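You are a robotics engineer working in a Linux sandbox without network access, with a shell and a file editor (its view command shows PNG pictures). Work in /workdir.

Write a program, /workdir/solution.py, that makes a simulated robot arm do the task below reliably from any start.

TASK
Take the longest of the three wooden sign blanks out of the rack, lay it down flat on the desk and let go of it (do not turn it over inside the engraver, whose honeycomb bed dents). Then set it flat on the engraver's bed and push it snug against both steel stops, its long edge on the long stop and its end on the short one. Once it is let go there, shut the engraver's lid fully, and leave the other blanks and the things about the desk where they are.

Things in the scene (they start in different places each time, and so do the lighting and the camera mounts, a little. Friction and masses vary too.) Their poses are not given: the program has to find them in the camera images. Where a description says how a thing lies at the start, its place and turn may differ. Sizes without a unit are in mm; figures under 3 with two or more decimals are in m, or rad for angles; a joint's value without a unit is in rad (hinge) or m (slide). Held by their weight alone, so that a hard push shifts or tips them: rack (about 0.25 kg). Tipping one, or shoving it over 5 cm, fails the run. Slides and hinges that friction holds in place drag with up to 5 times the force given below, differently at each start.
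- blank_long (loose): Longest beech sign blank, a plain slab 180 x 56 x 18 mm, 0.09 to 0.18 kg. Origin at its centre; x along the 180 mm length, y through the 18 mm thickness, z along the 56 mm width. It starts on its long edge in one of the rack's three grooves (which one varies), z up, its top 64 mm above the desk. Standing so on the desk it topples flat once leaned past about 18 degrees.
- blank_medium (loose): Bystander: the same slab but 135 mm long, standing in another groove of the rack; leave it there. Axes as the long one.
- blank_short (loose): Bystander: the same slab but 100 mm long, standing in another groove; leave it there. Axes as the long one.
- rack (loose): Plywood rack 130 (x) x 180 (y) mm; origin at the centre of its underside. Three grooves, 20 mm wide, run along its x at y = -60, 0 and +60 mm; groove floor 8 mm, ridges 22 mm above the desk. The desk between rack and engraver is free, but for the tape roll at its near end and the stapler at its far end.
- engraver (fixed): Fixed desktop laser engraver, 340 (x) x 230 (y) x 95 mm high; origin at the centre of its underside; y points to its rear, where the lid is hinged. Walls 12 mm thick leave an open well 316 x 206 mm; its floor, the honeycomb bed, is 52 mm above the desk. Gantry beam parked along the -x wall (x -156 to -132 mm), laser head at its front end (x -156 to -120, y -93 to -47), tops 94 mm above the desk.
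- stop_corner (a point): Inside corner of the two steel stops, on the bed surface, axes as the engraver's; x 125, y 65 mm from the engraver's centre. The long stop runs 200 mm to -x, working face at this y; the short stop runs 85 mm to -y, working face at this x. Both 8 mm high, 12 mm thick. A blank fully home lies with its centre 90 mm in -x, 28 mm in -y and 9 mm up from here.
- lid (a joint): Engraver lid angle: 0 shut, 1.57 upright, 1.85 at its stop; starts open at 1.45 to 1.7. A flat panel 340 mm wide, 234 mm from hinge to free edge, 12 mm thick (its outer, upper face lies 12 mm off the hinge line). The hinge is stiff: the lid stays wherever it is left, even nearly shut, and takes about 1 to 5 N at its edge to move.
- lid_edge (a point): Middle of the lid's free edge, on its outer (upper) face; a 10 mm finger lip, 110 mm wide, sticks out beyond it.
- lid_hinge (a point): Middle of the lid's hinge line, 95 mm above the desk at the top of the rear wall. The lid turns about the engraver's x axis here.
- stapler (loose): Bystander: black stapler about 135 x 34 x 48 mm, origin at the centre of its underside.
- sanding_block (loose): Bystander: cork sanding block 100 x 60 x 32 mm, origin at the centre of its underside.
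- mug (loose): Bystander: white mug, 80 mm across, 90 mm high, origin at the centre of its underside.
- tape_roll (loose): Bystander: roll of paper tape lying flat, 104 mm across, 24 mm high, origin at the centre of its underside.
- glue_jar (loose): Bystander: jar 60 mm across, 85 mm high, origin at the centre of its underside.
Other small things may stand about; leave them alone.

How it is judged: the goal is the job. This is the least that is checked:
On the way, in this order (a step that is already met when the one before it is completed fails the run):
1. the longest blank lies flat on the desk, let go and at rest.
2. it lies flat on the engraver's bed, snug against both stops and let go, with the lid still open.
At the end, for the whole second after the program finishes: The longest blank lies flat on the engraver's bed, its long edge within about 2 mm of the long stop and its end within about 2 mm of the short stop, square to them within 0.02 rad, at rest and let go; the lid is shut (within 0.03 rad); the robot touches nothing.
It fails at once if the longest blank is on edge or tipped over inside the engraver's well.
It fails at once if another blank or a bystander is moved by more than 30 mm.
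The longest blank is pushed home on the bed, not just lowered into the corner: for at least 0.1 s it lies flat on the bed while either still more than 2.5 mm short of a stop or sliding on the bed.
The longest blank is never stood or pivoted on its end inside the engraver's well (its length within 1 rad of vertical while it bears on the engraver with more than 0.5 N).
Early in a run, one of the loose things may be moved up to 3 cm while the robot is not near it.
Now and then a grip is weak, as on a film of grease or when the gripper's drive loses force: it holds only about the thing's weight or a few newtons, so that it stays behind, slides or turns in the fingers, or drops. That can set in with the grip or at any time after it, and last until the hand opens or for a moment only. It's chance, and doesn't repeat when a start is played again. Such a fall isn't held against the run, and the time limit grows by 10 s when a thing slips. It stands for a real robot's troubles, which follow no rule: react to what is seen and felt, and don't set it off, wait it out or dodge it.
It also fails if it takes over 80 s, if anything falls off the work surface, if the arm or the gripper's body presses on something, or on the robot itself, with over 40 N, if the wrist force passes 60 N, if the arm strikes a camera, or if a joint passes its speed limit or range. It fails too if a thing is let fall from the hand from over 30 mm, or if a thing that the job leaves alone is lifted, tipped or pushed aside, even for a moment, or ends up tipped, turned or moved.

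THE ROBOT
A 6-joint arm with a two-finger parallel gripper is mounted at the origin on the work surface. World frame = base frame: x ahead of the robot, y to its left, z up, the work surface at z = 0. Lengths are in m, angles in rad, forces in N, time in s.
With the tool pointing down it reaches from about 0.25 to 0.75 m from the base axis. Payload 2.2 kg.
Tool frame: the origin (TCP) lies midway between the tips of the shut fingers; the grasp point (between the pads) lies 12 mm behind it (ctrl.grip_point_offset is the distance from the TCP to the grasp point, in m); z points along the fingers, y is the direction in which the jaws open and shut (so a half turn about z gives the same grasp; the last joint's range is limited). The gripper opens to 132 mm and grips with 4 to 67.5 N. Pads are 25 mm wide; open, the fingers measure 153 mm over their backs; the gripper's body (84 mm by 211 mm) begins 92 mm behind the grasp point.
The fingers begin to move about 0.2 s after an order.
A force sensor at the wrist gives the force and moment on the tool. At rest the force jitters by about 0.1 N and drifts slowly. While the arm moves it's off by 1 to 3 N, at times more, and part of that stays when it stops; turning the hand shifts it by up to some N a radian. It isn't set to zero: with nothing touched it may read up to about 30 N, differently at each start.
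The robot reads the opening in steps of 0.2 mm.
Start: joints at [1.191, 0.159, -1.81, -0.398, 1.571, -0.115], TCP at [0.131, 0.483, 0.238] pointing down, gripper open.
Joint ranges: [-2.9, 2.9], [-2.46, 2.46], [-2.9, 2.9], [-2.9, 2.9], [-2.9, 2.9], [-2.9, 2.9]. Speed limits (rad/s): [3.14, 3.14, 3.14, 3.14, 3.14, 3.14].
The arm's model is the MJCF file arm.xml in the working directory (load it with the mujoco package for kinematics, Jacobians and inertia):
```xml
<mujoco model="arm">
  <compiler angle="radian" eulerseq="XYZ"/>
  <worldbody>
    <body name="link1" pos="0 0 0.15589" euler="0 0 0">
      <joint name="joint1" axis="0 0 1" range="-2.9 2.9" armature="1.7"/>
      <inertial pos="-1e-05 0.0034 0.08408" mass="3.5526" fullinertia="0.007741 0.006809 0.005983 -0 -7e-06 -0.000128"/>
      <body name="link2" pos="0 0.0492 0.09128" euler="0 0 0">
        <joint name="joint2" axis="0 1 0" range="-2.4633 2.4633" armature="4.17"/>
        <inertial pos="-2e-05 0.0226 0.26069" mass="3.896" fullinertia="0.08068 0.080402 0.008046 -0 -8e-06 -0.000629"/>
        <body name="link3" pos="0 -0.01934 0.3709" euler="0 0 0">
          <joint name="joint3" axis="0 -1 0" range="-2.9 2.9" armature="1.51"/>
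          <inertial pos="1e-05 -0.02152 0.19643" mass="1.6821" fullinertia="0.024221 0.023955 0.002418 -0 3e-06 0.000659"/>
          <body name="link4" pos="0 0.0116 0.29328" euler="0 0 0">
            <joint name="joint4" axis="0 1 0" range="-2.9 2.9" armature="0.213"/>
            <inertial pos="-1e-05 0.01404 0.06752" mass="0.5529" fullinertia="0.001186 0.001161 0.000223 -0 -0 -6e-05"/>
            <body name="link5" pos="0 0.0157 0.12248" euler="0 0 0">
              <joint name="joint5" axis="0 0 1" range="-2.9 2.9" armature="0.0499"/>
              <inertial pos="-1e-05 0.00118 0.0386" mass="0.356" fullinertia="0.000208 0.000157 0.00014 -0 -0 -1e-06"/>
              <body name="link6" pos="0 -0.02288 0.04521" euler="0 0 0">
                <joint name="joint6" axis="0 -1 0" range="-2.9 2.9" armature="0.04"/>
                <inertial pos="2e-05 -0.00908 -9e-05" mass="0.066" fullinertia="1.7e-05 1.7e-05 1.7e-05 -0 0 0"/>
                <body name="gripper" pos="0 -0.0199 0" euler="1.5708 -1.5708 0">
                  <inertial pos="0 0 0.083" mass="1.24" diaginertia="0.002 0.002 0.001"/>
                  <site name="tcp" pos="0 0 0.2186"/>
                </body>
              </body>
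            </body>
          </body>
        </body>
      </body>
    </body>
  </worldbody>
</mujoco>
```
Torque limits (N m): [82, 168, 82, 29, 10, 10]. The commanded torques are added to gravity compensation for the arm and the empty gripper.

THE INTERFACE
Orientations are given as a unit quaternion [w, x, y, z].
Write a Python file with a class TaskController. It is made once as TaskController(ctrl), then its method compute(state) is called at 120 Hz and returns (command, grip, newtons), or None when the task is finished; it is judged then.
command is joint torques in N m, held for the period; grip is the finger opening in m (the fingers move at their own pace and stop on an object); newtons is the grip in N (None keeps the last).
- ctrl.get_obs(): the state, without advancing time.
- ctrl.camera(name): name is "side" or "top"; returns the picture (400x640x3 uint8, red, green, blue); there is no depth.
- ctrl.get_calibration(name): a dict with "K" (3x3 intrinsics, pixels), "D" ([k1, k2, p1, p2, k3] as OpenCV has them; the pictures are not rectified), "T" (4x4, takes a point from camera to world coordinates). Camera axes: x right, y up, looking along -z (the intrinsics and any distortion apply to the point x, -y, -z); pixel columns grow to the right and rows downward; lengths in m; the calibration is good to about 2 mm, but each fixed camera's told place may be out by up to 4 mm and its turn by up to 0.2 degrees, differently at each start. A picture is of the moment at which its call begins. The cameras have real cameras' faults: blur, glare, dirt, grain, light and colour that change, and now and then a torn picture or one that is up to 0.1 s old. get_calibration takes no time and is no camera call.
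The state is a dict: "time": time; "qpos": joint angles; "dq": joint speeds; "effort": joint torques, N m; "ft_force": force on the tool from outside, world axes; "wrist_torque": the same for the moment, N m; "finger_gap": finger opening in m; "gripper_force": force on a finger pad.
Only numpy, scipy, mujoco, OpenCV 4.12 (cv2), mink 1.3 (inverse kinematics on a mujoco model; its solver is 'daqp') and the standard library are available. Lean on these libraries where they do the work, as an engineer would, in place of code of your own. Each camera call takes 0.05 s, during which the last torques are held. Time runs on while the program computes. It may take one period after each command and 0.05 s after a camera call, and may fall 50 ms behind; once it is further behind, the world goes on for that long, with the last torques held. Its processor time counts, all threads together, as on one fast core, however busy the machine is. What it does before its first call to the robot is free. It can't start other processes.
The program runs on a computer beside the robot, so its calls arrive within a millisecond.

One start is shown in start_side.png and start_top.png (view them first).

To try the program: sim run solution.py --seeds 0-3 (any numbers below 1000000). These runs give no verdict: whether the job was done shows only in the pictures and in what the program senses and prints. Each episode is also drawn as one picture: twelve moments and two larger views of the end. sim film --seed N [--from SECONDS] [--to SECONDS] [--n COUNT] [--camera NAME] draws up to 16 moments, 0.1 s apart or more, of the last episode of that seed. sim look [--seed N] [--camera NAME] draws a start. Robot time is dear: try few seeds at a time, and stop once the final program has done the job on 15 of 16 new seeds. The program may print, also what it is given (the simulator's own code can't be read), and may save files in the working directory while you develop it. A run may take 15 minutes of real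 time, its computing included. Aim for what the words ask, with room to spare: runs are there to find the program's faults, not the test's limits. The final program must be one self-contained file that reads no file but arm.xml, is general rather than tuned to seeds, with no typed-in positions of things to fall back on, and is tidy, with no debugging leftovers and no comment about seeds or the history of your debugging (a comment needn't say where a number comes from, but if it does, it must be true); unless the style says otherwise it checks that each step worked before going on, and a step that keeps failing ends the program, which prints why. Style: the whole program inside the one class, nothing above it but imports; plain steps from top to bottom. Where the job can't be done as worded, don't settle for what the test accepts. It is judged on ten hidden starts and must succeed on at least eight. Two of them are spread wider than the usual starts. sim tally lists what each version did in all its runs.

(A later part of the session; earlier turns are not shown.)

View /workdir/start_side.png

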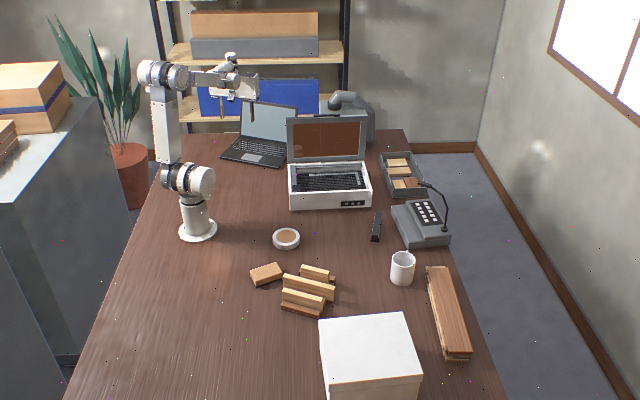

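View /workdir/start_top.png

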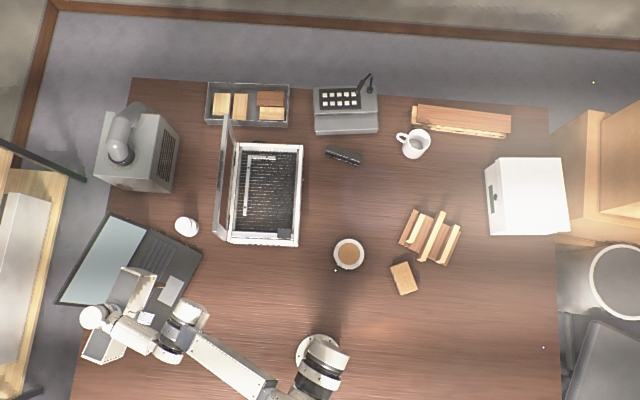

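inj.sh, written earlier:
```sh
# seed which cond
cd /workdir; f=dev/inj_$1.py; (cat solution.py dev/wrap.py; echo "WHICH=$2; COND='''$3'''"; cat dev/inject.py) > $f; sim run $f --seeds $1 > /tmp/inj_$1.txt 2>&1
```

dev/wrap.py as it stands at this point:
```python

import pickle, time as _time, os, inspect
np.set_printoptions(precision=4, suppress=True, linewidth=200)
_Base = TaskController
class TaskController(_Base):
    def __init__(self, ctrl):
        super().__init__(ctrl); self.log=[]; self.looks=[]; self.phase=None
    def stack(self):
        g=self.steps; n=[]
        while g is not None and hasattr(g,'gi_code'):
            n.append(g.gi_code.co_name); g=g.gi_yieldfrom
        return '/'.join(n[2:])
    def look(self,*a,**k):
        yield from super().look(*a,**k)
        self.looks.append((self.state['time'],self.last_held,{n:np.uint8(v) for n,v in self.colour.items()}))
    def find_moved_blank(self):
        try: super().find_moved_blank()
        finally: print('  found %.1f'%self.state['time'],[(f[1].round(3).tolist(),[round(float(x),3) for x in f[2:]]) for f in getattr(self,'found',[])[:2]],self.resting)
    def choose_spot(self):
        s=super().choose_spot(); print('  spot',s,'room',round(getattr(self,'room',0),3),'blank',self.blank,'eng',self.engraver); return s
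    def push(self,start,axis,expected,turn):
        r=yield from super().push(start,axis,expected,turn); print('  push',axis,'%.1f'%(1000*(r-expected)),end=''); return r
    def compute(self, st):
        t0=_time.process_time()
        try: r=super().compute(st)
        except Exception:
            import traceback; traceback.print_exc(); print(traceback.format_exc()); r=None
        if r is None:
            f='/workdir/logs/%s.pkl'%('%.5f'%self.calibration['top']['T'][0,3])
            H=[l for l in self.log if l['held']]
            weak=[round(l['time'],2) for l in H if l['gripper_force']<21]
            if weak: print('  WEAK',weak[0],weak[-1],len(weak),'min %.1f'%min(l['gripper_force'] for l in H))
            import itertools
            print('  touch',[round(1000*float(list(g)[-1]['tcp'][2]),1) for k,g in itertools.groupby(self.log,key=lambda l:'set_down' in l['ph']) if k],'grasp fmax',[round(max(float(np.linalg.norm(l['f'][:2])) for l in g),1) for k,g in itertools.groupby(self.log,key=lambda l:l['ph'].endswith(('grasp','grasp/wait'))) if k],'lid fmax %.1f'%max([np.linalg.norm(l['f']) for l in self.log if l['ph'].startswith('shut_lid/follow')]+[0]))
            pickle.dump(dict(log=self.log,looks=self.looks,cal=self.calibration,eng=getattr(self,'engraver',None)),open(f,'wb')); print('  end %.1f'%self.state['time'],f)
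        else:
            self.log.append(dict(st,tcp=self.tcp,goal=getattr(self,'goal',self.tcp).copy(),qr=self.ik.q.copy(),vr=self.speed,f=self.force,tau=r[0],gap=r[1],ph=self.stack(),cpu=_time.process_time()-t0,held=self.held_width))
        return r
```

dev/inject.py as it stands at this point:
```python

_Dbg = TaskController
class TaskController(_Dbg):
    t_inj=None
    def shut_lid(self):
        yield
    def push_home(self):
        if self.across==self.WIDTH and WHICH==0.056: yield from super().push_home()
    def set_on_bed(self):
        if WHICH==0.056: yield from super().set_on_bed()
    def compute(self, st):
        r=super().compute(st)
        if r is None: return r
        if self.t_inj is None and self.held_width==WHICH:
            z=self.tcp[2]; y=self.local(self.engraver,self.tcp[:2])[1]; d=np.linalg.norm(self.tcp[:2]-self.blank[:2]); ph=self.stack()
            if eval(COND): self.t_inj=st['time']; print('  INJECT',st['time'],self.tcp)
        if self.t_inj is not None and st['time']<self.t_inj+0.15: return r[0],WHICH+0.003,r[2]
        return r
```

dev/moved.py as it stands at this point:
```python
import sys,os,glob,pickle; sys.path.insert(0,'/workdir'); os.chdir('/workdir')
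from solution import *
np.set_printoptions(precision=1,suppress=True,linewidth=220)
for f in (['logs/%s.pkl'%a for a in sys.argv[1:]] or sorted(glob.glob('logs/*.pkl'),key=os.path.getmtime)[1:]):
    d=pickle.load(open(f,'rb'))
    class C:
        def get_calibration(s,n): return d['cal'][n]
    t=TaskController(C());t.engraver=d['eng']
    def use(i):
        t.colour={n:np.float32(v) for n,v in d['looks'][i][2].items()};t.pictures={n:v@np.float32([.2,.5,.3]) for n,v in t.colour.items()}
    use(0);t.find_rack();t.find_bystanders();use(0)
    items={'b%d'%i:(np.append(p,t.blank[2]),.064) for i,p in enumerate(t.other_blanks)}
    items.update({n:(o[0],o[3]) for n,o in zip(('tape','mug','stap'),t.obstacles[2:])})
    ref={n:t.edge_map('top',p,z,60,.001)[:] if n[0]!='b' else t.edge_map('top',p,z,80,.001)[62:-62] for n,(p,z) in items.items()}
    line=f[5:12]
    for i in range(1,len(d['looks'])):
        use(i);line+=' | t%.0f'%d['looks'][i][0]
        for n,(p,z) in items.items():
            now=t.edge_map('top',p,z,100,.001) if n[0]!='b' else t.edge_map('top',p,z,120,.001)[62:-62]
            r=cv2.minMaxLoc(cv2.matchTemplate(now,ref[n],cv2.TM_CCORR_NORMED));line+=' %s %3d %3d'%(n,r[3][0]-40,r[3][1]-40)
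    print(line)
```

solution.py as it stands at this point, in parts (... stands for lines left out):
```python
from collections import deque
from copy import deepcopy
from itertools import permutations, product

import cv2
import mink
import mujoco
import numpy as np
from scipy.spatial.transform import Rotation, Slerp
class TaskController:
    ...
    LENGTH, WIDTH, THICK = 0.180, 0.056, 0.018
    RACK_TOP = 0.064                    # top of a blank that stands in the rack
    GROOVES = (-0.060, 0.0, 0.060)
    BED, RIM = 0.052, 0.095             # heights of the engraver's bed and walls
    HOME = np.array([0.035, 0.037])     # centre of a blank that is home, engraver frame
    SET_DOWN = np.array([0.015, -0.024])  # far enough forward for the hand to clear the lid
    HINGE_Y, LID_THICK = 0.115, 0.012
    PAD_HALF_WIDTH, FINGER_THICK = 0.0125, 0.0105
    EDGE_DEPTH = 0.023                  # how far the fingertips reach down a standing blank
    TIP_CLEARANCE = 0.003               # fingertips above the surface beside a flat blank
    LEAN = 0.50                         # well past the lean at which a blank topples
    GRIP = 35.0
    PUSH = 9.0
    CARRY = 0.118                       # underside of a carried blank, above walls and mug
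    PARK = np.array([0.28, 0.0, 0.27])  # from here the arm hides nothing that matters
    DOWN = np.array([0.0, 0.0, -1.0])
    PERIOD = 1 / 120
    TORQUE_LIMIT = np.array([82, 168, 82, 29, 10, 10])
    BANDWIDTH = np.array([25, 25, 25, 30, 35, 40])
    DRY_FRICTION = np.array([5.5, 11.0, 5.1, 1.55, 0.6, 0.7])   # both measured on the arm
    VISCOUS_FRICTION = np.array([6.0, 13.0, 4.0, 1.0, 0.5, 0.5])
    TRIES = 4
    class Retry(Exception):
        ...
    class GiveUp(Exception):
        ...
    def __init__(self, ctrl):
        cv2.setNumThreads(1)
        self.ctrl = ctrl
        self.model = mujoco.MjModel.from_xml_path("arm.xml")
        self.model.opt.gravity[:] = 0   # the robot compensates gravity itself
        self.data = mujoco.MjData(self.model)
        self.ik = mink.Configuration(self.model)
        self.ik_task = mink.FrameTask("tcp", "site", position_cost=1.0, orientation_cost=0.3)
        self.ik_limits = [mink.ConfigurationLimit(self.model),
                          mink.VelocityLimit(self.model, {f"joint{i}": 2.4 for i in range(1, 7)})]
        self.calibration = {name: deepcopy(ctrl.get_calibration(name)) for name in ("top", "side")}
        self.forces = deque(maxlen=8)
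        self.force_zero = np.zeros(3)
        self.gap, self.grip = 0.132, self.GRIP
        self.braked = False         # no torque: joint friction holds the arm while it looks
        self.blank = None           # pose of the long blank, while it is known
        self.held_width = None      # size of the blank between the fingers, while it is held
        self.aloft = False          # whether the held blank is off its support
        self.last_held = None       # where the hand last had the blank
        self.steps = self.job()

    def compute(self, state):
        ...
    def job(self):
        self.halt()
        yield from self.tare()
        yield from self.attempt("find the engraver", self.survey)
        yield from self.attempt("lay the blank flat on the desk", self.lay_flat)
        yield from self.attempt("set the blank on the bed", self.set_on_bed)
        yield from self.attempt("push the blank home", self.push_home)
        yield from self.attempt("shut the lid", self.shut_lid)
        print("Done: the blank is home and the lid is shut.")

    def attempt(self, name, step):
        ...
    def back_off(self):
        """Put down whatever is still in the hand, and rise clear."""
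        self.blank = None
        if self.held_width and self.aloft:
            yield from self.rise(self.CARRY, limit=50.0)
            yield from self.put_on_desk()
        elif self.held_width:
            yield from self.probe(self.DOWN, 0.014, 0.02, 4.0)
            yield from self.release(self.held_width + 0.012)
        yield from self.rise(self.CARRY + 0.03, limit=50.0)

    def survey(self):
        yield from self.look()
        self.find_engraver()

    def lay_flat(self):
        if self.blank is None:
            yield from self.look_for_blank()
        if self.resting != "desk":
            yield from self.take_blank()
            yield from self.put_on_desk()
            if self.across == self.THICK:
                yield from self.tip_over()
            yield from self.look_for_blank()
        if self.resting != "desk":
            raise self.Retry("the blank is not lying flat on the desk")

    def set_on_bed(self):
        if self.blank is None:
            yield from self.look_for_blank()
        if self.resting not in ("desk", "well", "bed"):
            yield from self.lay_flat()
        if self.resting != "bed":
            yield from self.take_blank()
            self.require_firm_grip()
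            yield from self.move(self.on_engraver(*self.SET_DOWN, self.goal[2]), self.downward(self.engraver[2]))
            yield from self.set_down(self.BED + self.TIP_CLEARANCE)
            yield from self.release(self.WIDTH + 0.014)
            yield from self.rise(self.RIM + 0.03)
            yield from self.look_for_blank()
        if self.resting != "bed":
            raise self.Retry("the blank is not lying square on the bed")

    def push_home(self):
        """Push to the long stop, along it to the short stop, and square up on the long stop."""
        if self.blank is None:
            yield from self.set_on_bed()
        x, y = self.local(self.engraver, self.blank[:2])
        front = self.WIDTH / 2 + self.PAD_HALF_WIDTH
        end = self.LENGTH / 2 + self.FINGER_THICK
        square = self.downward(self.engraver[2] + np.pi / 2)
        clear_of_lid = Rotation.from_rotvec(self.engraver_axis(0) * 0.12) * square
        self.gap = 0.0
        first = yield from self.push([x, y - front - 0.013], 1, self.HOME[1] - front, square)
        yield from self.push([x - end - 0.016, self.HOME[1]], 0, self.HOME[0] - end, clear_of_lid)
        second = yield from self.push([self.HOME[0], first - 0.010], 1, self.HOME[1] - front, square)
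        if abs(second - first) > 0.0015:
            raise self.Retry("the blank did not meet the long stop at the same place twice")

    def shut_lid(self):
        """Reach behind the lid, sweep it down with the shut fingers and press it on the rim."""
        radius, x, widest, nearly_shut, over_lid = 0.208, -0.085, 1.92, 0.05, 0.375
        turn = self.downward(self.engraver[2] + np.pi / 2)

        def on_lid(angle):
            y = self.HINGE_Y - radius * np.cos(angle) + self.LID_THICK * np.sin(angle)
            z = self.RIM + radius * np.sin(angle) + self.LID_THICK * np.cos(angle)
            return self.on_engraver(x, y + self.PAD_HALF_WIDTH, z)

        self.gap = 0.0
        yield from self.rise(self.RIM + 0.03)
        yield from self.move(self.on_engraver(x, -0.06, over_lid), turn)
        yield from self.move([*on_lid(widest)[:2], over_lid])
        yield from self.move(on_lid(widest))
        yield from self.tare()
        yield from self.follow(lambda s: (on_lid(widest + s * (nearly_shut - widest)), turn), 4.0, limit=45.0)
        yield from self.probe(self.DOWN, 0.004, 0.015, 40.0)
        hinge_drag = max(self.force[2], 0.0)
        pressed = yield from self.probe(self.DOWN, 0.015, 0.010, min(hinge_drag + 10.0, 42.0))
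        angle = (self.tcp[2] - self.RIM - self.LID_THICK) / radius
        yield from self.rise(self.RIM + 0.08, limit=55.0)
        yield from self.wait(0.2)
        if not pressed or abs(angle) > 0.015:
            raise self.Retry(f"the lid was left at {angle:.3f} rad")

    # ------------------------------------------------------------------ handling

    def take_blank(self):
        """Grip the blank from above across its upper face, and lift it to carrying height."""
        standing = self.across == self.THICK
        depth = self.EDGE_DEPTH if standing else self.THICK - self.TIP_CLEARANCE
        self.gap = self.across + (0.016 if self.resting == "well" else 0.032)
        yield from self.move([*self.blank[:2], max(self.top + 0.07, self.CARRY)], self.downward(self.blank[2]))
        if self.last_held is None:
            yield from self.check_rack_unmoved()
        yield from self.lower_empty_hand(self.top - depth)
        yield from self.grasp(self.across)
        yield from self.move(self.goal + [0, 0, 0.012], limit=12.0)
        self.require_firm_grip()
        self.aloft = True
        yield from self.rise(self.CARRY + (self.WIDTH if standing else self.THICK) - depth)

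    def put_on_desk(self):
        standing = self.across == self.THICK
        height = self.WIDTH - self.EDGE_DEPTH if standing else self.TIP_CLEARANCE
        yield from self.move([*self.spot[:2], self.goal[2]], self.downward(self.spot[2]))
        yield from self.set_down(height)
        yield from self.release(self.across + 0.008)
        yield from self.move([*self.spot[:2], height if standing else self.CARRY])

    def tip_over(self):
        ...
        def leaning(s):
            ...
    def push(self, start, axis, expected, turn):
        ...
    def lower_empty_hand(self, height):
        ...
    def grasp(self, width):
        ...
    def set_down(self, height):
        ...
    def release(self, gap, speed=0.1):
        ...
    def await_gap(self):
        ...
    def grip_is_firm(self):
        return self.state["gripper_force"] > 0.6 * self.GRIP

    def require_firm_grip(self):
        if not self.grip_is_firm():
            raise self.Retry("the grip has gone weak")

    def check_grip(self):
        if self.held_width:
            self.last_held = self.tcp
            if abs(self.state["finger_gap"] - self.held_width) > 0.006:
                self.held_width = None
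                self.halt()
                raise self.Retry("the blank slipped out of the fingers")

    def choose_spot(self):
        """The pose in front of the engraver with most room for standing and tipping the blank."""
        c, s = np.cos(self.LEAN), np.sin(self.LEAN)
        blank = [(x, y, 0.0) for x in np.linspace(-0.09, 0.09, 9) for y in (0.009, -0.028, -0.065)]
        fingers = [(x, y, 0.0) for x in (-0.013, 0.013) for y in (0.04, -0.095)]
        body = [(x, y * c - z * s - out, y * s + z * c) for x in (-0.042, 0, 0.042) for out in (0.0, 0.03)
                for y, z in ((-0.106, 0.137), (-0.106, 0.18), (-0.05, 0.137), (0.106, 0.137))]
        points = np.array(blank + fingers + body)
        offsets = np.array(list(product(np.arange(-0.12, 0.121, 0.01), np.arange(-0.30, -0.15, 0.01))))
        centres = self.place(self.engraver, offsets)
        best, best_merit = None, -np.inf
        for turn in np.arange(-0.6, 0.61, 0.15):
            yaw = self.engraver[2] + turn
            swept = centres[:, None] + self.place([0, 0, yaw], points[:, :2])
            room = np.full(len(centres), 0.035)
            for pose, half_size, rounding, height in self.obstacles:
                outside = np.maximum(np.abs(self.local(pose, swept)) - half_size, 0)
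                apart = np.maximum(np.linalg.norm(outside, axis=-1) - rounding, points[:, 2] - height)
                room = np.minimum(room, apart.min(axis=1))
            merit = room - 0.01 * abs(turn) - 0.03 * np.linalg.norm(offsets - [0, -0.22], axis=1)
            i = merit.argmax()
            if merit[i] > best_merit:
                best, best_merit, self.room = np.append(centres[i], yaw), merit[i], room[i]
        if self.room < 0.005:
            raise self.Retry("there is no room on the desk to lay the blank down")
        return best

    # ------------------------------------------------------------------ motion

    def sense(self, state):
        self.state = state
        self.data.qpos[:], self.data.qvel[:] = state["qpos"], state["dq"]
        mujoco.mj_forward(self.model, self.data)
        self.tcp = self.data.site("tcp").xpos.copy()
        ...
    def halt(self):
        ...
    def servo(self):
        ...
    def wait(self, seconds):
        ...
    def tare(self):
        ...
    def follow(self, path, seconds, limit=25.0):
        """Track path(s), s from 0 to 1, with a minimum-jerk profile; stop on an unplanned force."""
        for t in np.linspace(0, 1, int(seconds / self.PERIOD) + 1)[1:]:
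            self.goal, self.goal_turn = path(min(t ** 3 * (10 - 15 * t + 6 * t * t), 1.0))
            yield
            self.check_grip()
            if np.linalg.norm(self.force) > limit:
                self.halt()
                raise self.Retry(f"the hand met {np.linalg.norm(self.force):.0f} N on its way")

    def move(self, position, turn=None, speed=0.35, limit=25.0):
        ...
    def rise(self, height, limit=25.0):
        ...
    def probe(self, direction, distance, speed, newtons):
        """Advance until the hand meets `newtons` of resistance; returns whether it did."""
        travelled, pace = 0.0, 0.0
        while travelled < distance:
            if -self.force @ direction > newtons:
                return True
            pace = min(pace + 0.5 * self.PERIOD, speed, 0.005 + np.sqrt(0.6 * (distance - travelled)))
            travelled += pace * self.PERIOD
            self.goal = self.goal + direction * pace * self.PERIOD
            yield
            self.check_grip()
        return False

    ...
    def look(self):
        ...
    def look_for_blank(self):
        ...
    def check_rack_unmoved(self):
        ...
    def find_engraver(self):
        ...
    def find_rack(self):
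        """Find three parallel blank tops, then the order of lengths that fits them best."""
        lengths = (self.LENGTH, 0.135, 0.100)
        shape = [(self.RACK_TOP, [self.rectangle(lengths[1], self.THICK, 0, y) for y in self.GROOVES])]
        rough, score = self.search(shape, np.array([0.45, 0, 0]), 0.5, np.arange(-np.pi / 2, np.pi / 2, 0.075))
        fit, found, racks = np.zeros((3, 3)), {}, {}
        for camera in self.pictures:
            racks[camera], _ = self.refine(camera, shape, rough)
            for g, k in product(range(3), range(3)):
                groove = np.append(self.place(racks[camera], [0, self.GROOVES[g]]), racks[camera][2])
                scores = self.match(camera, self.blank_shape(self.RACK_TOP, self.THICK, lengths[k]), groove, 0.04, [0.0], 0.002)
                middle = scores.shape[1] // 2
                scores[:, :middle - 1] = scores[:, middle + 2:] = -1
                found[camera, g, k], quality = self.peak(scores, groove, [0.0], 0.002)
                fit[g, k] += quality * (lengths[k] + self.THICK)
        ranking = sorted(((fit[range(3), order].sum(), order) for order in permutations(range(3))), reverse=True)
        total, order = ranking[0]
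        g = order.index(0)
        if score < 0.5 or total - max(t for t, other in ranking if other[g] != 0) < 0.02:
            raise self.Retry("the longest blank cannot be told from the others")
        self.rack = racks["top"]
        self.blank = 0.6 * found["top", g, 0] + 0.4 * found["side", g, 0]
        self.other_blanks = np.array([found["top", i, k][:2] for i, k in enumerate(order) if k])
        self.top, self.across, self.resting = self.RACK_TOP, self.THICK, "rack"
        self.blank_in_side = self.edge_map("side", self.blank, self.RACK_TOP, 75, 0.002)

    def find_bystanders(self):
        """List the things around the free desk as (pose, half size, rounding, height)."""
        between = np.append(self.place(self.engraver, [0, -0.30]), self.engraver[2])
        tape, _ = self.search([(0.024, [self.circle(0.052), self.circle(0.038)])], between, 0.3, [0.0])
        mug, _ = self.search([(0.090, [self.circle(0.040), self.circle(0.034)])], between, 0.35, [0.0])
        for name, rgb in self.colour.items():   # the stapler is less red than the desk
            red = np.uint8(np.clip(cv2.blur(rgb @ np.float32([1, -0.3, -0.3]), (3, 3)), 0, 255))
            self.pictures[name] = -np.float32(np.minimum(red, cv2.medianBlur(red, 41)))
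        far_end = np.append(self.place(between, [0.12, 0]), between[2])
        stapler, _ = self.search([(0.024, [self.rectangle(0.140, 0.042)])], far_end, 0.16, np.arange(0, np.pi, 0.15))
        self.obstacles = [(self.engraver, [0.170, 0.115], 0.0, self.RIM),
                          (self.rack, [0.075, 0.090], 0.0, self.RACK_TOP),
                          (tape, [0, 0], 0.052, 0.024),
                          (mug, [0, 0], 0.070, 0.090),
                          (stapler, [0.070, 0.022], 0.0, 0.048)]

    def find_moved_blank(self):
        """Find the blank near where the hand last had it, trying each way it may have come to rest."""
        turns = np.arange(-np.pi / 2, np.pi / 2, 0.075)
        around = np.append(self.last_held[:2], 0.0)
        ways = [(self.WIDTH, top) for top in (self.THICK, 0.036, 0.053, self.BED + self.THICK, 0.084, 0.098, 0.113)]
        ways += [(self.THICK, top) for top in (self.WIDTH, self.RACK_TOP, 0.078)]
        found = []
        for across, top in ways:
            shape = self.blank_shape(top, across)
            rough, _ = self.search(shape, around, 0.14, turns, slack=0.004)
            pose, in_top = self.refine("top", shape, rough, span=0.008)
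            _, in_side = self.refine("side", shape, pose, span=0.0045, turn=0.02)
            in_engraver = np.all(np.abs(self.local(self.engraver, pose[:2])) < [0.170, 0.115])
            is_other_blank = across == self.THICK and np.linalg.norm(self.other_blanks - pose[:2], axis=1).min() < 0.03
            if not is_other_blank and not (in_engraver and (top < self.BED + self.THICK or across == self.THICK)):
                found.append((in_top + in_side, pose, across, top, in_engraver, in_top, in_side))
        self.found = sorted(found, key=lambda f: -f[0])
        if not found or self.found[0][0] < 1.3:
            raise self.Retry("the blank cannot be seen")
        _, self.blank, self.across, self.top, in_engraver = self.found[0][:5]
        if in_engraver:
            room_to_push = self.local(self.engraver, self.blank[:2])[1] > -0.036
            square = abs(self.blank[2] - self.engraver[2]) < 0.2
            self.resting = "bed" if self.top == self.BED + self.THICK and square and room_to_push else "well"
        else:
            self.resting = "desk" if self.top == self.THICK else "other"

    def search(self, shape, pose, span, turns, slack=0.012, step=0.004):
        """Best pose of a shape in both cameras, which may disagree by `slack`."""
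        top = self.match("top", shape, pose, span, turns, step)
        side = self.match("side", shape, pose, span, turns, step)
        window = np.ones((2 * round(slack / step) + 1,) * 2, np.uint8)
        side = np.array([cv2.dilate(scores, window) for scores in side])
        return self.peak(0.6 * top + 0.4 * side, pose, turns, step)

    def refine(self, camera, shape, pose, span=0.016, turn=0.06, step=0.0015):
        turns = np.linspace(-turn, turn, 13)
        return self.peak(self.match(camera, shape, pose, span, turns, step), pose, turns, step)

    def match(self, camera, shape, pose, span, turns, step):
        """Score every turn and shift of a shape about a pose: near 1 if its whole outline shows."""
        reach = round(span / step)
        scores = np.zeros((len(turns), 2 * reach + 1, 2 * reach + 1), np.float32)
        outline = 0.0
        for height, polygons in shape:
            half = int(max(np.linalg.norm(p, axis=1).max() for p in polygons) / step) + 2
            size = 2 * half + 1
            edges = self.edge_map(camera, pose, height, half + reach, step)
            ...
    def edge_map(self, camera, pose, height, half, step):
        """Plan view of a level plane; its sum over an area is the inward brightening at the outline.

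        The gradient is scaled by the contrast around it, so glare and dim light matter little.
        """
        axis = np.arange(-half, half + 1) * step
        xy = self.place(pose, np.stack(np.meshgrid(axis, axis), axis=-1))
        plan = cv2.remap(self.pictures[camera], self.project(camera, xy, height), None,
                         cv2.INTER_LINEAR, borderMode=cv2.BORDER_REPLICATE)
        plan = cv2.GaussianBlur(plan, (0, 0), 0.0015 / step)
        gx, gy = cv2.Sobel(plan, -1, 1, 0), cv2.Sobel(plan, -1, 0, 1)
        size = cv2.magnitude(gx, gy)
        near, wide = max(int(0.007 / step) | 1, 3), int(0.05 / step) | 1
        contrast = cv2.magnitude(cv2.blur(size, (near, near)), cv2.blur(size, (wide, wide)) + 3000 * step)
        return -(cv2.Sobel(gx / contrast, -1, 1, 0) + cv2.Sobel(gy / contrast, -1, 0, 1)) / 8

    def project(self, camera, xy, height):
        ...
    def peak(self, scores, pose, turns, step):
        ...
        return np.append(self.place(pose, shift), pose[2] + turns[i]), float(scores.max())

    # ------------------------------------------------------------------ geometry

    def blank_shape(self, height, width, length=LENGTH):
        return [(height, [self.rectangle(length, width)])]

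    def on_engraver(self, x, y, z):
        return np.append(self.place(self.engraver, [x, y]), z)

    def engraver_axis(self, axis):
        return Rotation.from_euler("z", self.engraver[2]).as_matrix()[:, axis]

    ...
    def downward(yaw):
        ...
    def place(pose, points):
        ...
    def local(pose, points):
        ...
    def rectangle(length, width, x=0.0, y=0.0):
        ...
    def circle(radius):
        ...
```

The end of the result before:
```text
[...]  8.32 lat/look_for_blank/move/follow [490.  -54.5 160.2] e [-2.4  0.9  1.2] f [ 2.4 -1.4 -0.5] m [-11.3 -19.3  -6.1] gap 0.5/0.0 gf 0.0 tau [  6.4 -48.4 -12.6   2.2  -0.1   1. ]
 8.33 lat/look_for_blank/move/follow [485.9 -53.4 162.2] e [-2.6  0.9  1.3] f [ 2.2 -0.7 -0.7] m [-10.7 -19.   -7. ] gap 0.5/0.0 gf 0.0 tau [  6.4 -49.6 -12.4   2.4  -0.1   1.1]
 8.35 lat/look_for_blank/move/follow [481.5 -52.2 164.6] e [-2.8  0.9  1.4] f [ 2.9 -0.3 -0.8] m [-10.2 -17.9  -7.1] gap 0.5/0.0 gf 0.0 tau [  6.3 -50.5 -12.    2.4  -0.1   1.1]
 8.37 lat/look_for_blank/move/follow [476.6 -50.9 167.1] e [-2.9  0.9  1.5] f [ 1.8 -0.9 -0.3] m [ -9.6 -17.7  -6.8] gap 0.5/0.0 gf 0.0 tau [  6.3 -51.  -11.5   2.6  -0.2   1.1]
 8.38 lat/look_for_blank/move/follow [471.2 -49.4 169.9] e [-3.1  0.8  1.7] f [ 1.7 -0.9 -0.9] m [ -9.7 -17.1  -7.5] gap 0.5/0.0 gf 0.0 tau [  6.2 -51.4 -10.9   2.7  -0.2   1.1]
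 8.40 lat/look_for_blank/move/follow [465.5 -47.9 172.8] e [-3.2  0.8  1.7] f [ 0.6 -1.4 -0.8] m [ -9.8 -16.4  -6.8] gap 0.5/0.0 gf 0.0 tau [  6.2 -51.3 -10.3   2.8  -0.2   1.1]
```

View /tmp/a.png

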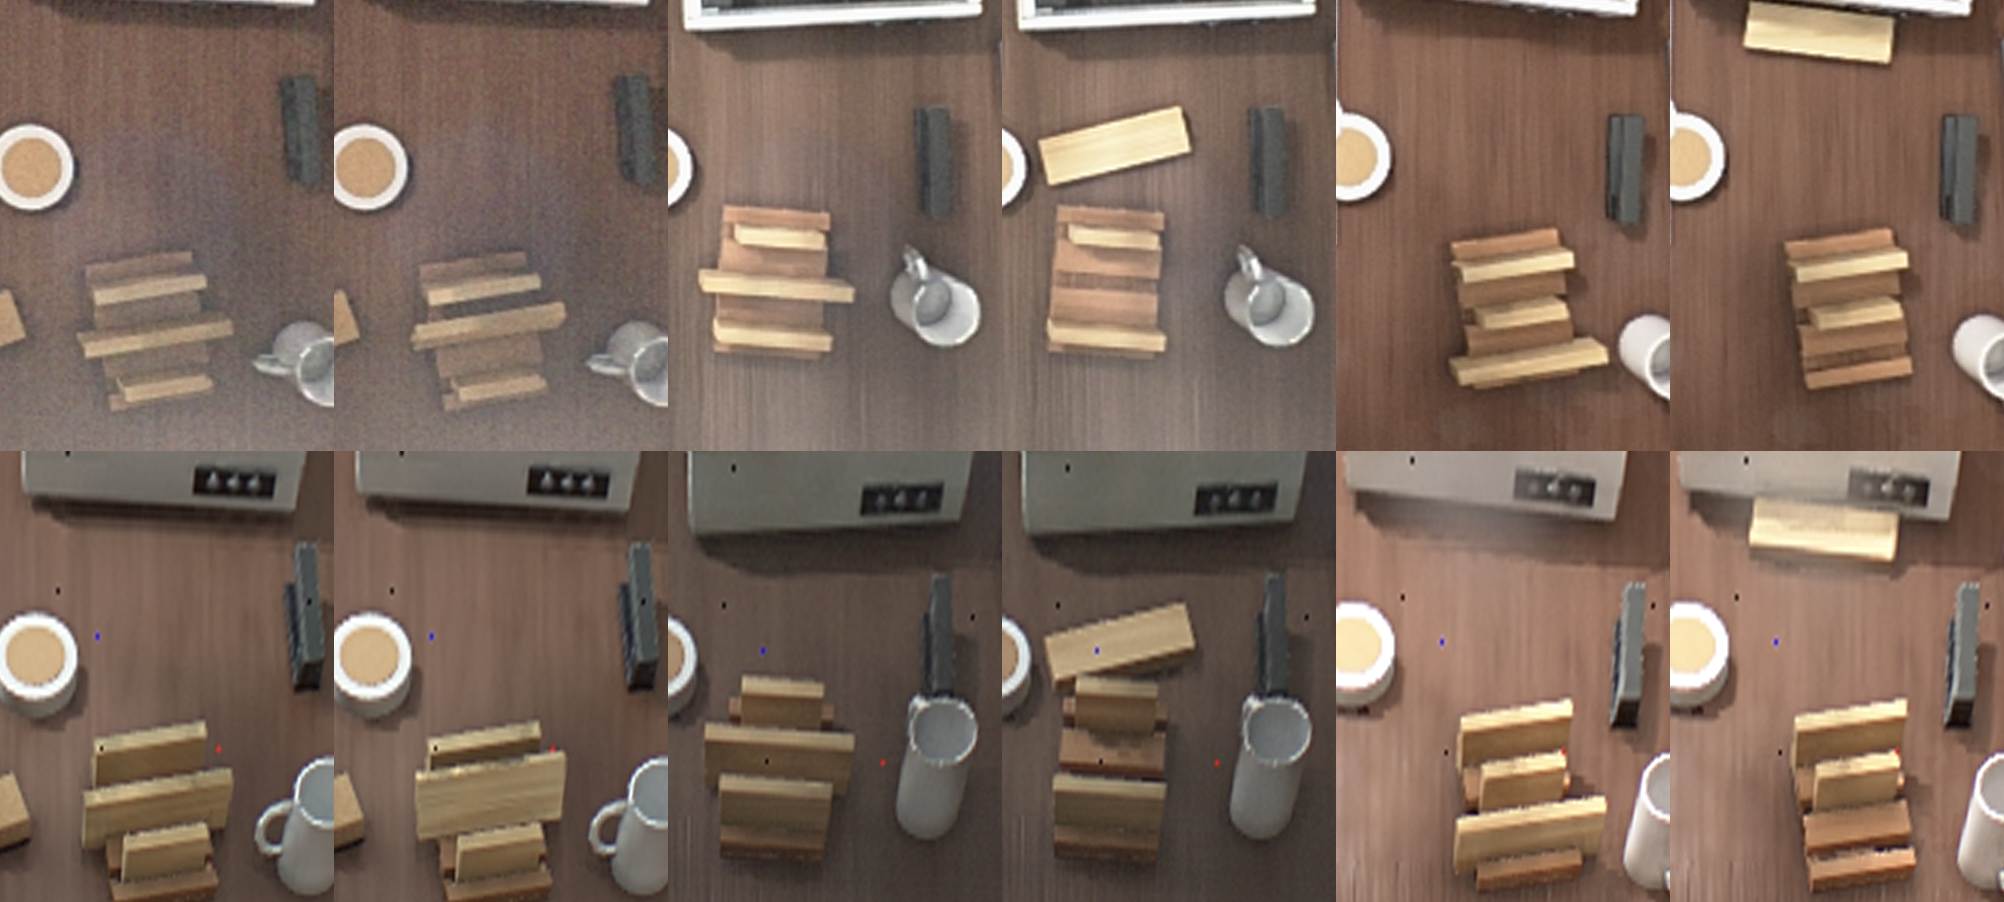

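```bash
cd /workdir; python3 - <<'E'
import sys,pickle;sys.path.insert(0,'.')
from solution import *
np.set_printoptions(precision=3,suppress=True)
d=pickle.load(open('logs/0.24056.pkl','rb'))
class C:
    def get_calibration(s,n): return d['cal'][n]
t=TaskController(C());t.engraver=d['eng']
def use(i):
    t.colour={n:np.float32(v) for n,v in d['looks'][i][2].items()};t.pictures={n:v@np.float32([.2,.5,.3]) for n,v in t.colour.items()}
use(1);t.find_rack();print(t.blank,t.other_blanks);use(3)
for top in (.056,.064,.07,.078,.085):
    sh=t.blank_shape(top,.018);r,s=t.search(sh,np.append(d['looks'][3][1][:2],0),.14,np.arange(-np.pi/2,np.pi/2,.075),slack=.004)
    print(top,r,s,t.refine('top',sh,t.blank,span=.025),t.refine('side',sh,t.blank,span=.025))
E
```

```text
[ 0.539 -0.285  0.156] [[ 0.549 -0.345]
 [ 0.529 -0.227]]
0.056 [ 0.512 -0.229  0.154] 0.5190130472183228 (array([ 0.539, -0.266,  0.156]), 0.8538070917129517) (array([ 0.538, -0.294,  0.206]), 0.530255138874054)
0.064 [ 0.544 -0.225  0.154] 0.7139209508895874 (array([ 0.538, -0.265,  0.156]), 0.850252091884613) (array([ 0.537, -0.259,  0.106]), 0.5318672060966492)
0.07 [ 0.508 -0.229  0.154] 0.6991819143295288 (array([ 0.536, -0.264,  0.156]), 0.8503252863883972) (array([ 0.536, -0.265,  0.106]), 0.5301890969276428)
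0.078 [ 0.532 -0.265  0.154] 0.6187111139297485 (array([ 0.533, -0.261,  0.156]), 0.8417313694953918) (array([ 0.536, -0.273,  0.106]), 0.5266491770744324)
0.085 [ 0.532 -0.257  0.154] 0.42819300293922424 (array([ 0.531, -0.26 ,  0.156]), 0.8497141003608704) (array([ 0.536, -0.281,  0.106]), 0.5168946385383606)
```

```bash
cd /workdir; python3 - <<'E'
s=open('solution.py').read()
def rep(a,b):
    global s
    assert s.count(a)==1,a
    s=s.replace(a,b)
def cut(a,b,new):
    global s
    i=s.index(a); j=s.index(b,i); s=s[:i]+new+s[j:]
rep("TRIES = 4","TRIES = 5")
rep('''        self.blank = None
        if self.held_width and self.aloft:''','''        self.blank = None
        yield from self.wait(0.15)
        self.watch_grip()
        if self.held_width and self.aloft:''')
cut('    def lay_flat','    def push_home','''    def lay_flat(self):
        if self.blank is None:
            yield from self.locate_blank()
        if self.resting != "desk":
            yield from self.take_blank()
            yield from self.put_on_desk()
            if self.across == self.THICK:
                yield from self.tip_over()
            yield from self.locate_blank()
        if self.resting != "desk":
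            raise self.Retry("the blank is not lying flat on the desk")

    def set_on_bed(self):
        if self.blank is None:
            yield from self.locate_blank()
        if self.resting == "elsewhere":
            yield from self.lay_flat()
        if self.resting != "bed":
            yield from self.take_blank()
            self.require_firm_grip()
            yield from self.move(self.on_engraver(*self.SET_DOWN, self.goal[2]), self.downward(self.engraver[2]))
            yield from self.set_down(self.BED + self.TIP_CLEARANCE)
            yield from self.release(self.WIDTH + 0.014)
            yield from self.rise(self.RIM + 0.03)
            yield from self.locate_blank()
        if self.resting != "bed":
            raise self.Retry("the blank is not lying square on the bed")

''')
rep('''        first = yield from self.push([x, y - front - 0.013], 1,''','''        leeway = 0.013 + 0.015 * abs(self.blank[2] - self.engraver[2])
        first = yield from self.push([x, y - front - leeway], 1,''')
cut('    def take_blank','    def put_on_desk','''    def locate_blank(self):
        """Look for the blank; if it has fallen where the fingers have no room, draw it clear."""
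        yield from self.look_for_blank()
        if self.is_cramped():
            yield from self.drag_clear()
            yield from self.look_for_blank()
            if self.is_cramped():
                raise self.Retry("there is no room for the fingers beside the blank")

    def is_cramped(self):
        if self.resting == "desk":
            fingers = self.place(self.blank, self.rectangle(2 * self.PAD_HALF_WIDTH, self.WIDTH + 0.053))
            return self.clearance(fingers, 0.0).min() < 0.003
        if self.resting in ("bed", "askew"):
            x, y = self.local(self.engraver, self.blank[:2])
            behind_short_stop = x > self.HOME[0] - 0.006 and y < 0.0
            too_near_lid = self.resting == "askew" and y > self.SET_DOWN[1] + 0.012
            return y < self.SET_DOWN[1] - 0.013 or behind_short_stop or too_near_lid
        return False

    def drag_clear(self):
        """Press the shut fingertips on the flat blank and slide it toward the place meant for it."""
        target = self.spot[:2] if self.resting == "desk" else self.place(self.engraver, self.SET_DOWN)
        shift = np.append(target - self.blank[:2], 0.0)
        shift *= min(1.0, 0.05 / np.linalg.norm(shift))
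        self.gap = 0.0
        yield from self.move([*self.blank[:2], self.RIM + 0.03], self.downward(self.engraver[2] + np.pi / 2))
        yield from self.lower_empty_hand(self.top + 0.008)
        yield from self.probe(self.DOWN, 0.014, 0.012, 6.0)
        start, sink = self.goal.copy(), 0.0

        def pressing(s):
            nonlocal sink
            sink = np.clip(sink + 0.0006 * (10.0 - self.force[2]) * self.PERIOD, -0.003, 0.003)
            return start + s * shift + sink * self.DOWN, self.goal_turn

        yield from self.follow(pressing, 1.5, limit=40.0)
        self.last_held = self.tcp
        yield from self.rise(self.RIM + 0.03, limit=50.0)

    def take_blank(self):
        """Grip the blank from above across its upper face, and lift it to carrying height."""
        standing = self.across == self.THICK
        perched = standing and self.top > self.RACK_TOP     # close to its neighbour, on a ridge
        depth = self.EDGE_DEPTH if standing and not perched else self.THICK - self.TIP_CLEARANCE
        self.gap = self.across + (0.020 if perched or self.resting == "askew" else 0.032)
        yield from self.move([*self.blank[:2], max(self.top + 0.07, self.CARRY)], self.downward(self.blank[2]))
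        if self.last_held is None:
            yield from self.check_rack_unmoved()
        yield from self.lower_empty_hand(self.top - depth)
        yield from self.grasp(self.across)
        yield from self.move(self.goal + [0, 0, 0.012], limit=12.0)
        self.require_firm_grip()
        self.aloft = True
        yield from self.rise(self.CARRY + (self.WIDTH if standing else self.THICK) - depth)

''')
rep('''        yield from self.move([*self.spot[:2], self.goal[2]], self.downward(self.spot[2]))
        yield from self.set_down(height)''','''        yield from self.move([*self.spot[:2], self.goal[2]], self.downward(self.spot[2]), speed=0.22)
        yield from self.set_down(height + 0.010 * (self.top > self.RACK_TOP))''')
rep("height + 0.010 * (self.top > self.RACK_TOP)","height")
rep('''        yield from self.tare()
        yield from self.move([*self.goal[:2], height], speed=0.12, limit=8.0)
''','''        yield from self.tare()
        if (yield from self.probe(self.DOWN, self.goal[2] - height, 0.08, 6.0)):
            self.halt()
            raise self.Retry("the fingers came down on something")
''')
cut('    def check_grip','    def choose_spot','''    def watch_grip(self):
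        """Note where the blank was last held; returns whether it has just left the fingers."""
        if not self.held_width:
            return False
        self.last_held = self.tcp
        if abs(self.state["finger_gap"] - self.held_width) < 0.006:
            return False
        self.held_width = None
        return True

    def clearance(self, xy, z):
        """Distance of points from the nearest thing on the desk."""
        nearest = np.inf
        for pose, half_size, rounding, height in self.obstacles:
            outside = np.maximum(np.abs(self.local(pose, xy)) - half_size, 0)
            nearest = np.minimum(nearest, np.maximum(np.linalg.norm(outside, axis=-1) - rounding, z - height))
        return nearest

''')
cut('''            room = np.full''','''    # ------------------------------------------------------------------ motion''','''            room = np.minimum(self.clearance(swept, points[:, 2]).min(axis=1), 0.035)
            merit = room - 0.01 * abs(turn) - 0.03 * np.linalg.norm(offsets - [0, -0.22], axis=1)
            i = merit.argmax()
            choices.append((merit[i], room[i], np.append(centres[i], yaw)))
        _, room, spot = max(choices, key=lambda choice: choice[0])
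        if room < 0.005:
            raise self.Retry("there is no room on the desk to lay the blank down")
        return spot

''')
rep("        best, best_merit = None, -np.inf\n","        choices = []\n")
rep('''        for t in np.linspace(0, 1, int(seconds''','''        slipped = False
        for t in np.linspace(0, 1, int(seconds''')
rep('''            self.check_grip()
            if np.linalg.norm(self.force) > limit:
                self.halt()
                raise self.Retry(f"the hand met {np.linalg.norm(self.force):.0f} N on its way")
''','''            slipped |= self.watch_grip()
            if np.linalg.norm(self.force) > limit:
                self.halt()
                raise self.Retry(f"the hand met {np.linalg.norm(self.force):.0f} N on its way")
        if slipped:
            raise self.Retry("the blank slipped out of the fingers")
''')
rep('''            self.check_grip()
        return False''','''            if self.watch_grip():
                raise self.Retry("the blank slipped out of the fingers")
        return False''')
rep('''        self.other_blanks = np.array([found["top", i, k][:2] for i, k in enumerate(order) if k])
''','''        self.groove = self.blank
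        self.other_blanks = [found["top", i, k] for i, k in enumerate(order) if k]
''')
rep('self.THICK, "rack"','self.THICK, "elsewhere"')
cut('        found = []\n        for across','    def refine','''        found = []
        for across, top in ways:
            shape = self.blank_shape(top, across)
            rough, score = self.search(shape, around, 0.16, turns, 0.004, partial(self.may_rest, across, top))
            if score > 0:
                pose, in_top = self.refine("top", shape, rough, span=0.006)
                _, in_side = self.refine("side", shape, pose, span=0.0045, turn=0.02)
                found.append((0.6 * in_top + 0.4 * in_side, pose, across, top))
        self.found = sorted(found, key=lambda f: -f[0])
        score, pose, across, top = max(found, key=lambda way: way[0])
        if score < 0.68:
            raise self.Retry("the blank cannot be seen")
        self.blank, self.across, self.top = pose, across, top
        if top == self.THICK:
            self.resting = "desk"
        elif top == self.BED + self.THICK and self.within(self.engraver, pose[:2], self.ENGRAVER):
            self.resting = "bed" if abs(pose[2] - self.engraver[2]) < 0.35 else "askew"
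        else:
            self.resting = "elsewhere"

    def may_rest(self, across, top, xy):
        """Where the blank's centre can be, given the width and height of its upper face."""
        in_engraver = self.within(self.engraver, xy, self.ENGRAVER)
        on_rack = self.within(self.rack, xy, self.RACK)
        if across == self.WIDTH:
            return (~in_engraver | (top >= self.BED + self.THICK)) & (~on_rack | (top > self.THICK))
        if top == self.RACK_TOP:
            return self.within(self.groove, xy, [0.05, 0.007])
        taken = np.any([self.within(pose, xy, [0.08, 0.016]) for pose in self.other_blanks], axis=0)
        return ~in_engraver & ~taken & (~on_rack | (top > self.RACK_TOP))

    def search(self, shape, pose, span, turns, slack=0.012, allowed=None, step=0.004):
        """Best pose of a shape in both cameras, which may disagree by `slack`."""
        top = self.match("top", shape, pose, span, turns, step)
        side = self.match("side", shape, pose, span, turns, step)
        window = np.ones((2 * round(slack / step) + 1,) * 2, np.uint8)
        scores = 0.6 * top + 0.4 * np.array([cv2.dilate(layer, window) for layer in side])
        if allowed:
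            scores *= allowed(self.grid(pose, round(span / step), step))
        return self.peak(scores, pose, turns, step)

''')
rep('''        axis = np.arange(-half, half + 1) * step
        xy = self.place(pose, np.stack(np.meshgrid(axis, axis), axis=-1))
        plan = cv2.remap(self.pictures[camera], self.project(camera, xy, height), None,
                         cv2.INTER_LINEAR, borderMode=cv2.BORDER_REPLICATE)''','''        pixels = self.project(camera, self.grid(pose, half, step), height)
        plan = cv2.remap(self.pictures[camera], pixels, None, cv2.INTER_LINEAR, borderMode=cv2.BORDER_REPLICATE)''')
rep('''    def on_engraver''','''    def grid(self, pose, half, step):
        axis = np.arange(-half, half + 1) * step
        return self.place(pose, np.stack(np.meshgrid(axis, axis), axis=-1))

    def within(self, pose, xy, half_size):
        return np.all(np.abs(self.local(pose, xy)) < half_size, axis=-1)

    def on_engraver''')
rep("[(self.engraver, [0.170, 0.115], 0.0","[(self.engraver, self.ENGRAVER, 0.0")
rep("(self.rack, [0.075, 0.090], 0.0","(self.rack, self.RACK, 0.0")
rep("    GROOVES =","    RACK, ENGRAVER = (0.075, 0.090), (0.170, 0.115)     # half sizes of their footprints\n    GROOVES =")
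rep("from itertools","from functools import partial\nfrom itertools")
open('solution.py','w').write(s)
w=open('dev/wrap.py').read()
w=w.replace("[round(float(x),3) for x in f[2:]]","[round(float(x),3) for x in (f[0],*f[2:])]").replace("'room',round(getattr(self,'room',0),3),","")
open('dev/wrap.py','w').write(w)
w=open('dev/inject.py').read()
w=w.replace("        if self.across==self.WIDTH and WHICH==0.056: yield from super().push_home()","        if WHICH==0.056: yield from super().push_home()")
open('dev/inject.py','w').write(w)
E
sed -i "s/np.append(p,t.blank\[2\])/p/" dev/moved.py
bash dev/inj.sh 13 0.018 "z>0.065"; bash dev/inj.sh 15 0.018 "y>-0.33"; bash dev/inj.sh 17 0.056 "y>-0.175"; bash dev/inj.sh 16 0.056 "y>-0.14"; cat /tmp/inj_1[3567].txt
```

```text
seed 13: ran (29.3 s, 2.53 s of it while the program computed)
  peaks (forces smoothed over 0.04 s; joint_speed as a share of its limit): {'wrist_N': 11.22, 'joint_speed': 0.71}
  printed:
      spot [ 0.5415  0.0484 -0.06  ] blank [ 0.5393 -0.2847  0.1602] eng [ 0.5528  0.2381 -0.06  ]
      INJECT 7.7083 [ 0.539  -0.2846  0.0665]
    8.2 s, trying to lay the blank flat on the desk: the blank slipped out of the fingers
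      found 9.6 [([0.539, -0.237, 0.064], [0.717, 0.018, 0.078]), ([0.549, -0.241, 0.109], [0.651, 0.056, 0.036])] elsewhere
    12.8 s, trying to lay the blank flat on the desk: the fingers came down on something
      found 14.6 [([0.539, -0.237, 0.064], [0.717, 0.018, 0.078]), ([0.551, -0.241, 0.109], [0.655, 0.056, 0.036])] elsewhere
    17.8 s, trying to lay the blank flat on the desk: the fingers came down on something
      found 19.7 [([0.539, -0.238, 0.064], [0.686, 0.018, 0.078]), ([0.551, -0.241, 0.129], [0.649, 0.056, 0.036])] elsewhere
    22.9 s, trying to lay the blank flat on the desk: the fingers came down on something
      found 24.7 [([0.539, -0.238, 0.064], [0.707, 0.018, 0.078]), ([0.551, -0.241, 0.129], [0.63, 0.056, 0.036])] elsewhere
    27.9 s, trying to lay the blank flat on the desk: the fingers came down on something
    Stopping: could not lay the blank flat on the desk in 5 tries
      WEAK 7.92 8.12 26 min 0.0
      touch [] grasp fmax [1.2] lid fmax 0.0
      end 27.9 /workdir/logs/0.24056.pkl
seed 13 drawn, picture: /workdir/pics/film_79_13.png
1 run
seed 15: ran (27.39 s, 1.46 s of it while the program computed)
  peaks (forces smoothed over 0.04 s; joint_speed as a share of its limit): {'wrist_N': 5.58, 'joint_speed': 0.71}
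  printed:
      spot [ 0.5066  0.0393 -0.42  ] blank [ 0.585  -0.3178  0.1442] eng [ 0.5405  0.2367 -0.12  ]
      INJECT 9.2667 [ 0.5357 -0.0934  0.1511]
    10.0 s, trying to lay the blank flat on the desk: the blank slipped out of the fingers
      found 11.1 [([0.507, 0.021, -0.316], [1.076, 0.018, 0.056]), ([0.501, 0.021, -0.306], [0.641, 0.018, 0.078])] elsewhere
      found 25.2 [([0.491, 0.006, -0.416], [1.173, 0.056, 0.018]), ([0.484, 0.008, -0.416], [0.786, 0.056, 0.053])] desk
    Done: the blank is home and the lid is shut.
      WEAK 9.47 9.68 25 min 0.0
      touch [33.0] grasp fmax [3.0, 0.4, 0.5] lid fmax 0.0
      end 26.0 /workdir/logs/0.21504.pkl
seed 15 drawn, picture: /workdir/pics/film_80_15.png
1 run
seed 16: stopped at 50.48 s: the force at the wrist passed 60 N (50.48 s, 3.44 s of it while the program computed)
  peaks (forces smoothed over 0.04 s; joint_speed as a share of its limit): {'wrist_N': 61.03, 'joint_speed': 0.71}
  printed:
      spot [ 0.5259  0.0212 -0.34  ] blank [ 0.5957 -0.3808  0.1642] eng [ 0.5335  0.211  -0.04  ]
      found 18.7 [([0.514, -0.019, -0.341], [1.144, 0.056, 0.018]), ([0.506, -0.019, -0.341], [0.795, 0.056, 0.053])] desk
      INJECT 24.9833 [0.5292 0.0739 0.121 ]
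    25.5 s, trying to set the blank on the bed: the blank slipped out of the fingers
      found 27.1 [([0.544, 0.175, 0.014], [0.976, 0.056, 0.07]), ([0.54, 0.173, 0.014], [0.846, 0.056, 0.084])] bed
    30.0 s, trying to push the blank home: the fingers came down on something
      found 32.2 [([0.544, 0.175, 0.014], [0.976, 0.056, 0.07]), ([0.54, 0.173, 0.014], [0.852, 0.056, 0.084])] bed
    35.1 s, trying to push the blank home: the fingers came down on something
      found 37.3 [([0.544, 0.175, 0.014], [0.975, 0.056, 0.07]), ([0.54, 0.173, 0.014], [0.848, 0.056, 0.084])] bed
    40.2 s, trying to push the blank home: the fingers came down on something
      found 42.4 [([0.544, 0.175, 0.014], [0.974, 0.056, 0.07]), ([0.54, 0.173, 0.014], [0.85, 0.056, 0.084])] bed
    45.3 s, trying to push the blank home: the fingers came down on something
      found 47.5 [([0.544, 0.175, 0.014], [0.973, 0.056, 0.07]), ([0.54, 0.173, 0.014], [0.848, 0.056, 0.084])] bed
    50.4 s, trying to push the blank home: the fingers came down on something
    Stopping: could not push the blank home in 5 tries
      WEAK 25.19 25.39 25 min 0.0
      touch [32.3] grasp fmax [3.2, 1.3, 3.3] lid fmax 0.0
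      end 50.4 /workdir/logs/0.22088.pkl
seed 16 drawn, picture: /workdir/pics/film_82_16.png
1 run
seed 17: ran (48.17 s, 2.07 s of it while the program computed)
  peaks (forces smoothed over 0.04 s; joint_speed as a share of its limit): {'wrist_N': 11.88, 'joint_speed': 0.71}
  printed:
      spot [ 0.5387  0.0149 -0.04  ] blank [ 0.4403 -0.2431  0.1032] eng [ 0.5463  0.2047 -0.04  ]
    7.1 s: the grip is weak, gripping again
      found 19.1 [([0.536, -0.019, -0.041], [1.167, 0.056, 0.018]), ([0.528, -0.018, -0.041], [0.837, 0.056, 0.053])] desk
      INJECT 25.2417 [0.5422 0.0304 0.1211]
    25.9 s, trying to set the blank on the bed: the blank slipped out of the fingers
      found 27.4 [([0.555, 0.143, -0.051], [0.957, 0.056, 0.07]), ([0.551, 0.142, -0.051], [0.883, 0.056, 0.084])] bed
      found 34.9 [([0.561, 0.178, -0.081], [1.092, 0.056, 0.07]), ([0.557, 0.176, -0.081], [0.878, 0.056, 0.084])] bed
      push 1 -1.3  push 0 5.2  push 1 -1.2Done: the blank is home and the lid is shut.
      WEAK 25.45 25.65 25 min 0.0
      touch [33.3] grasp fmax [4.3, 0.5, 0.3, 1.3] lid fmax 0.0
      end 46.7 /workdir/logs/0.24848.pkl
seed 17 drawn, picture: /workdir/pics/film_81_17.png
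1 run
```

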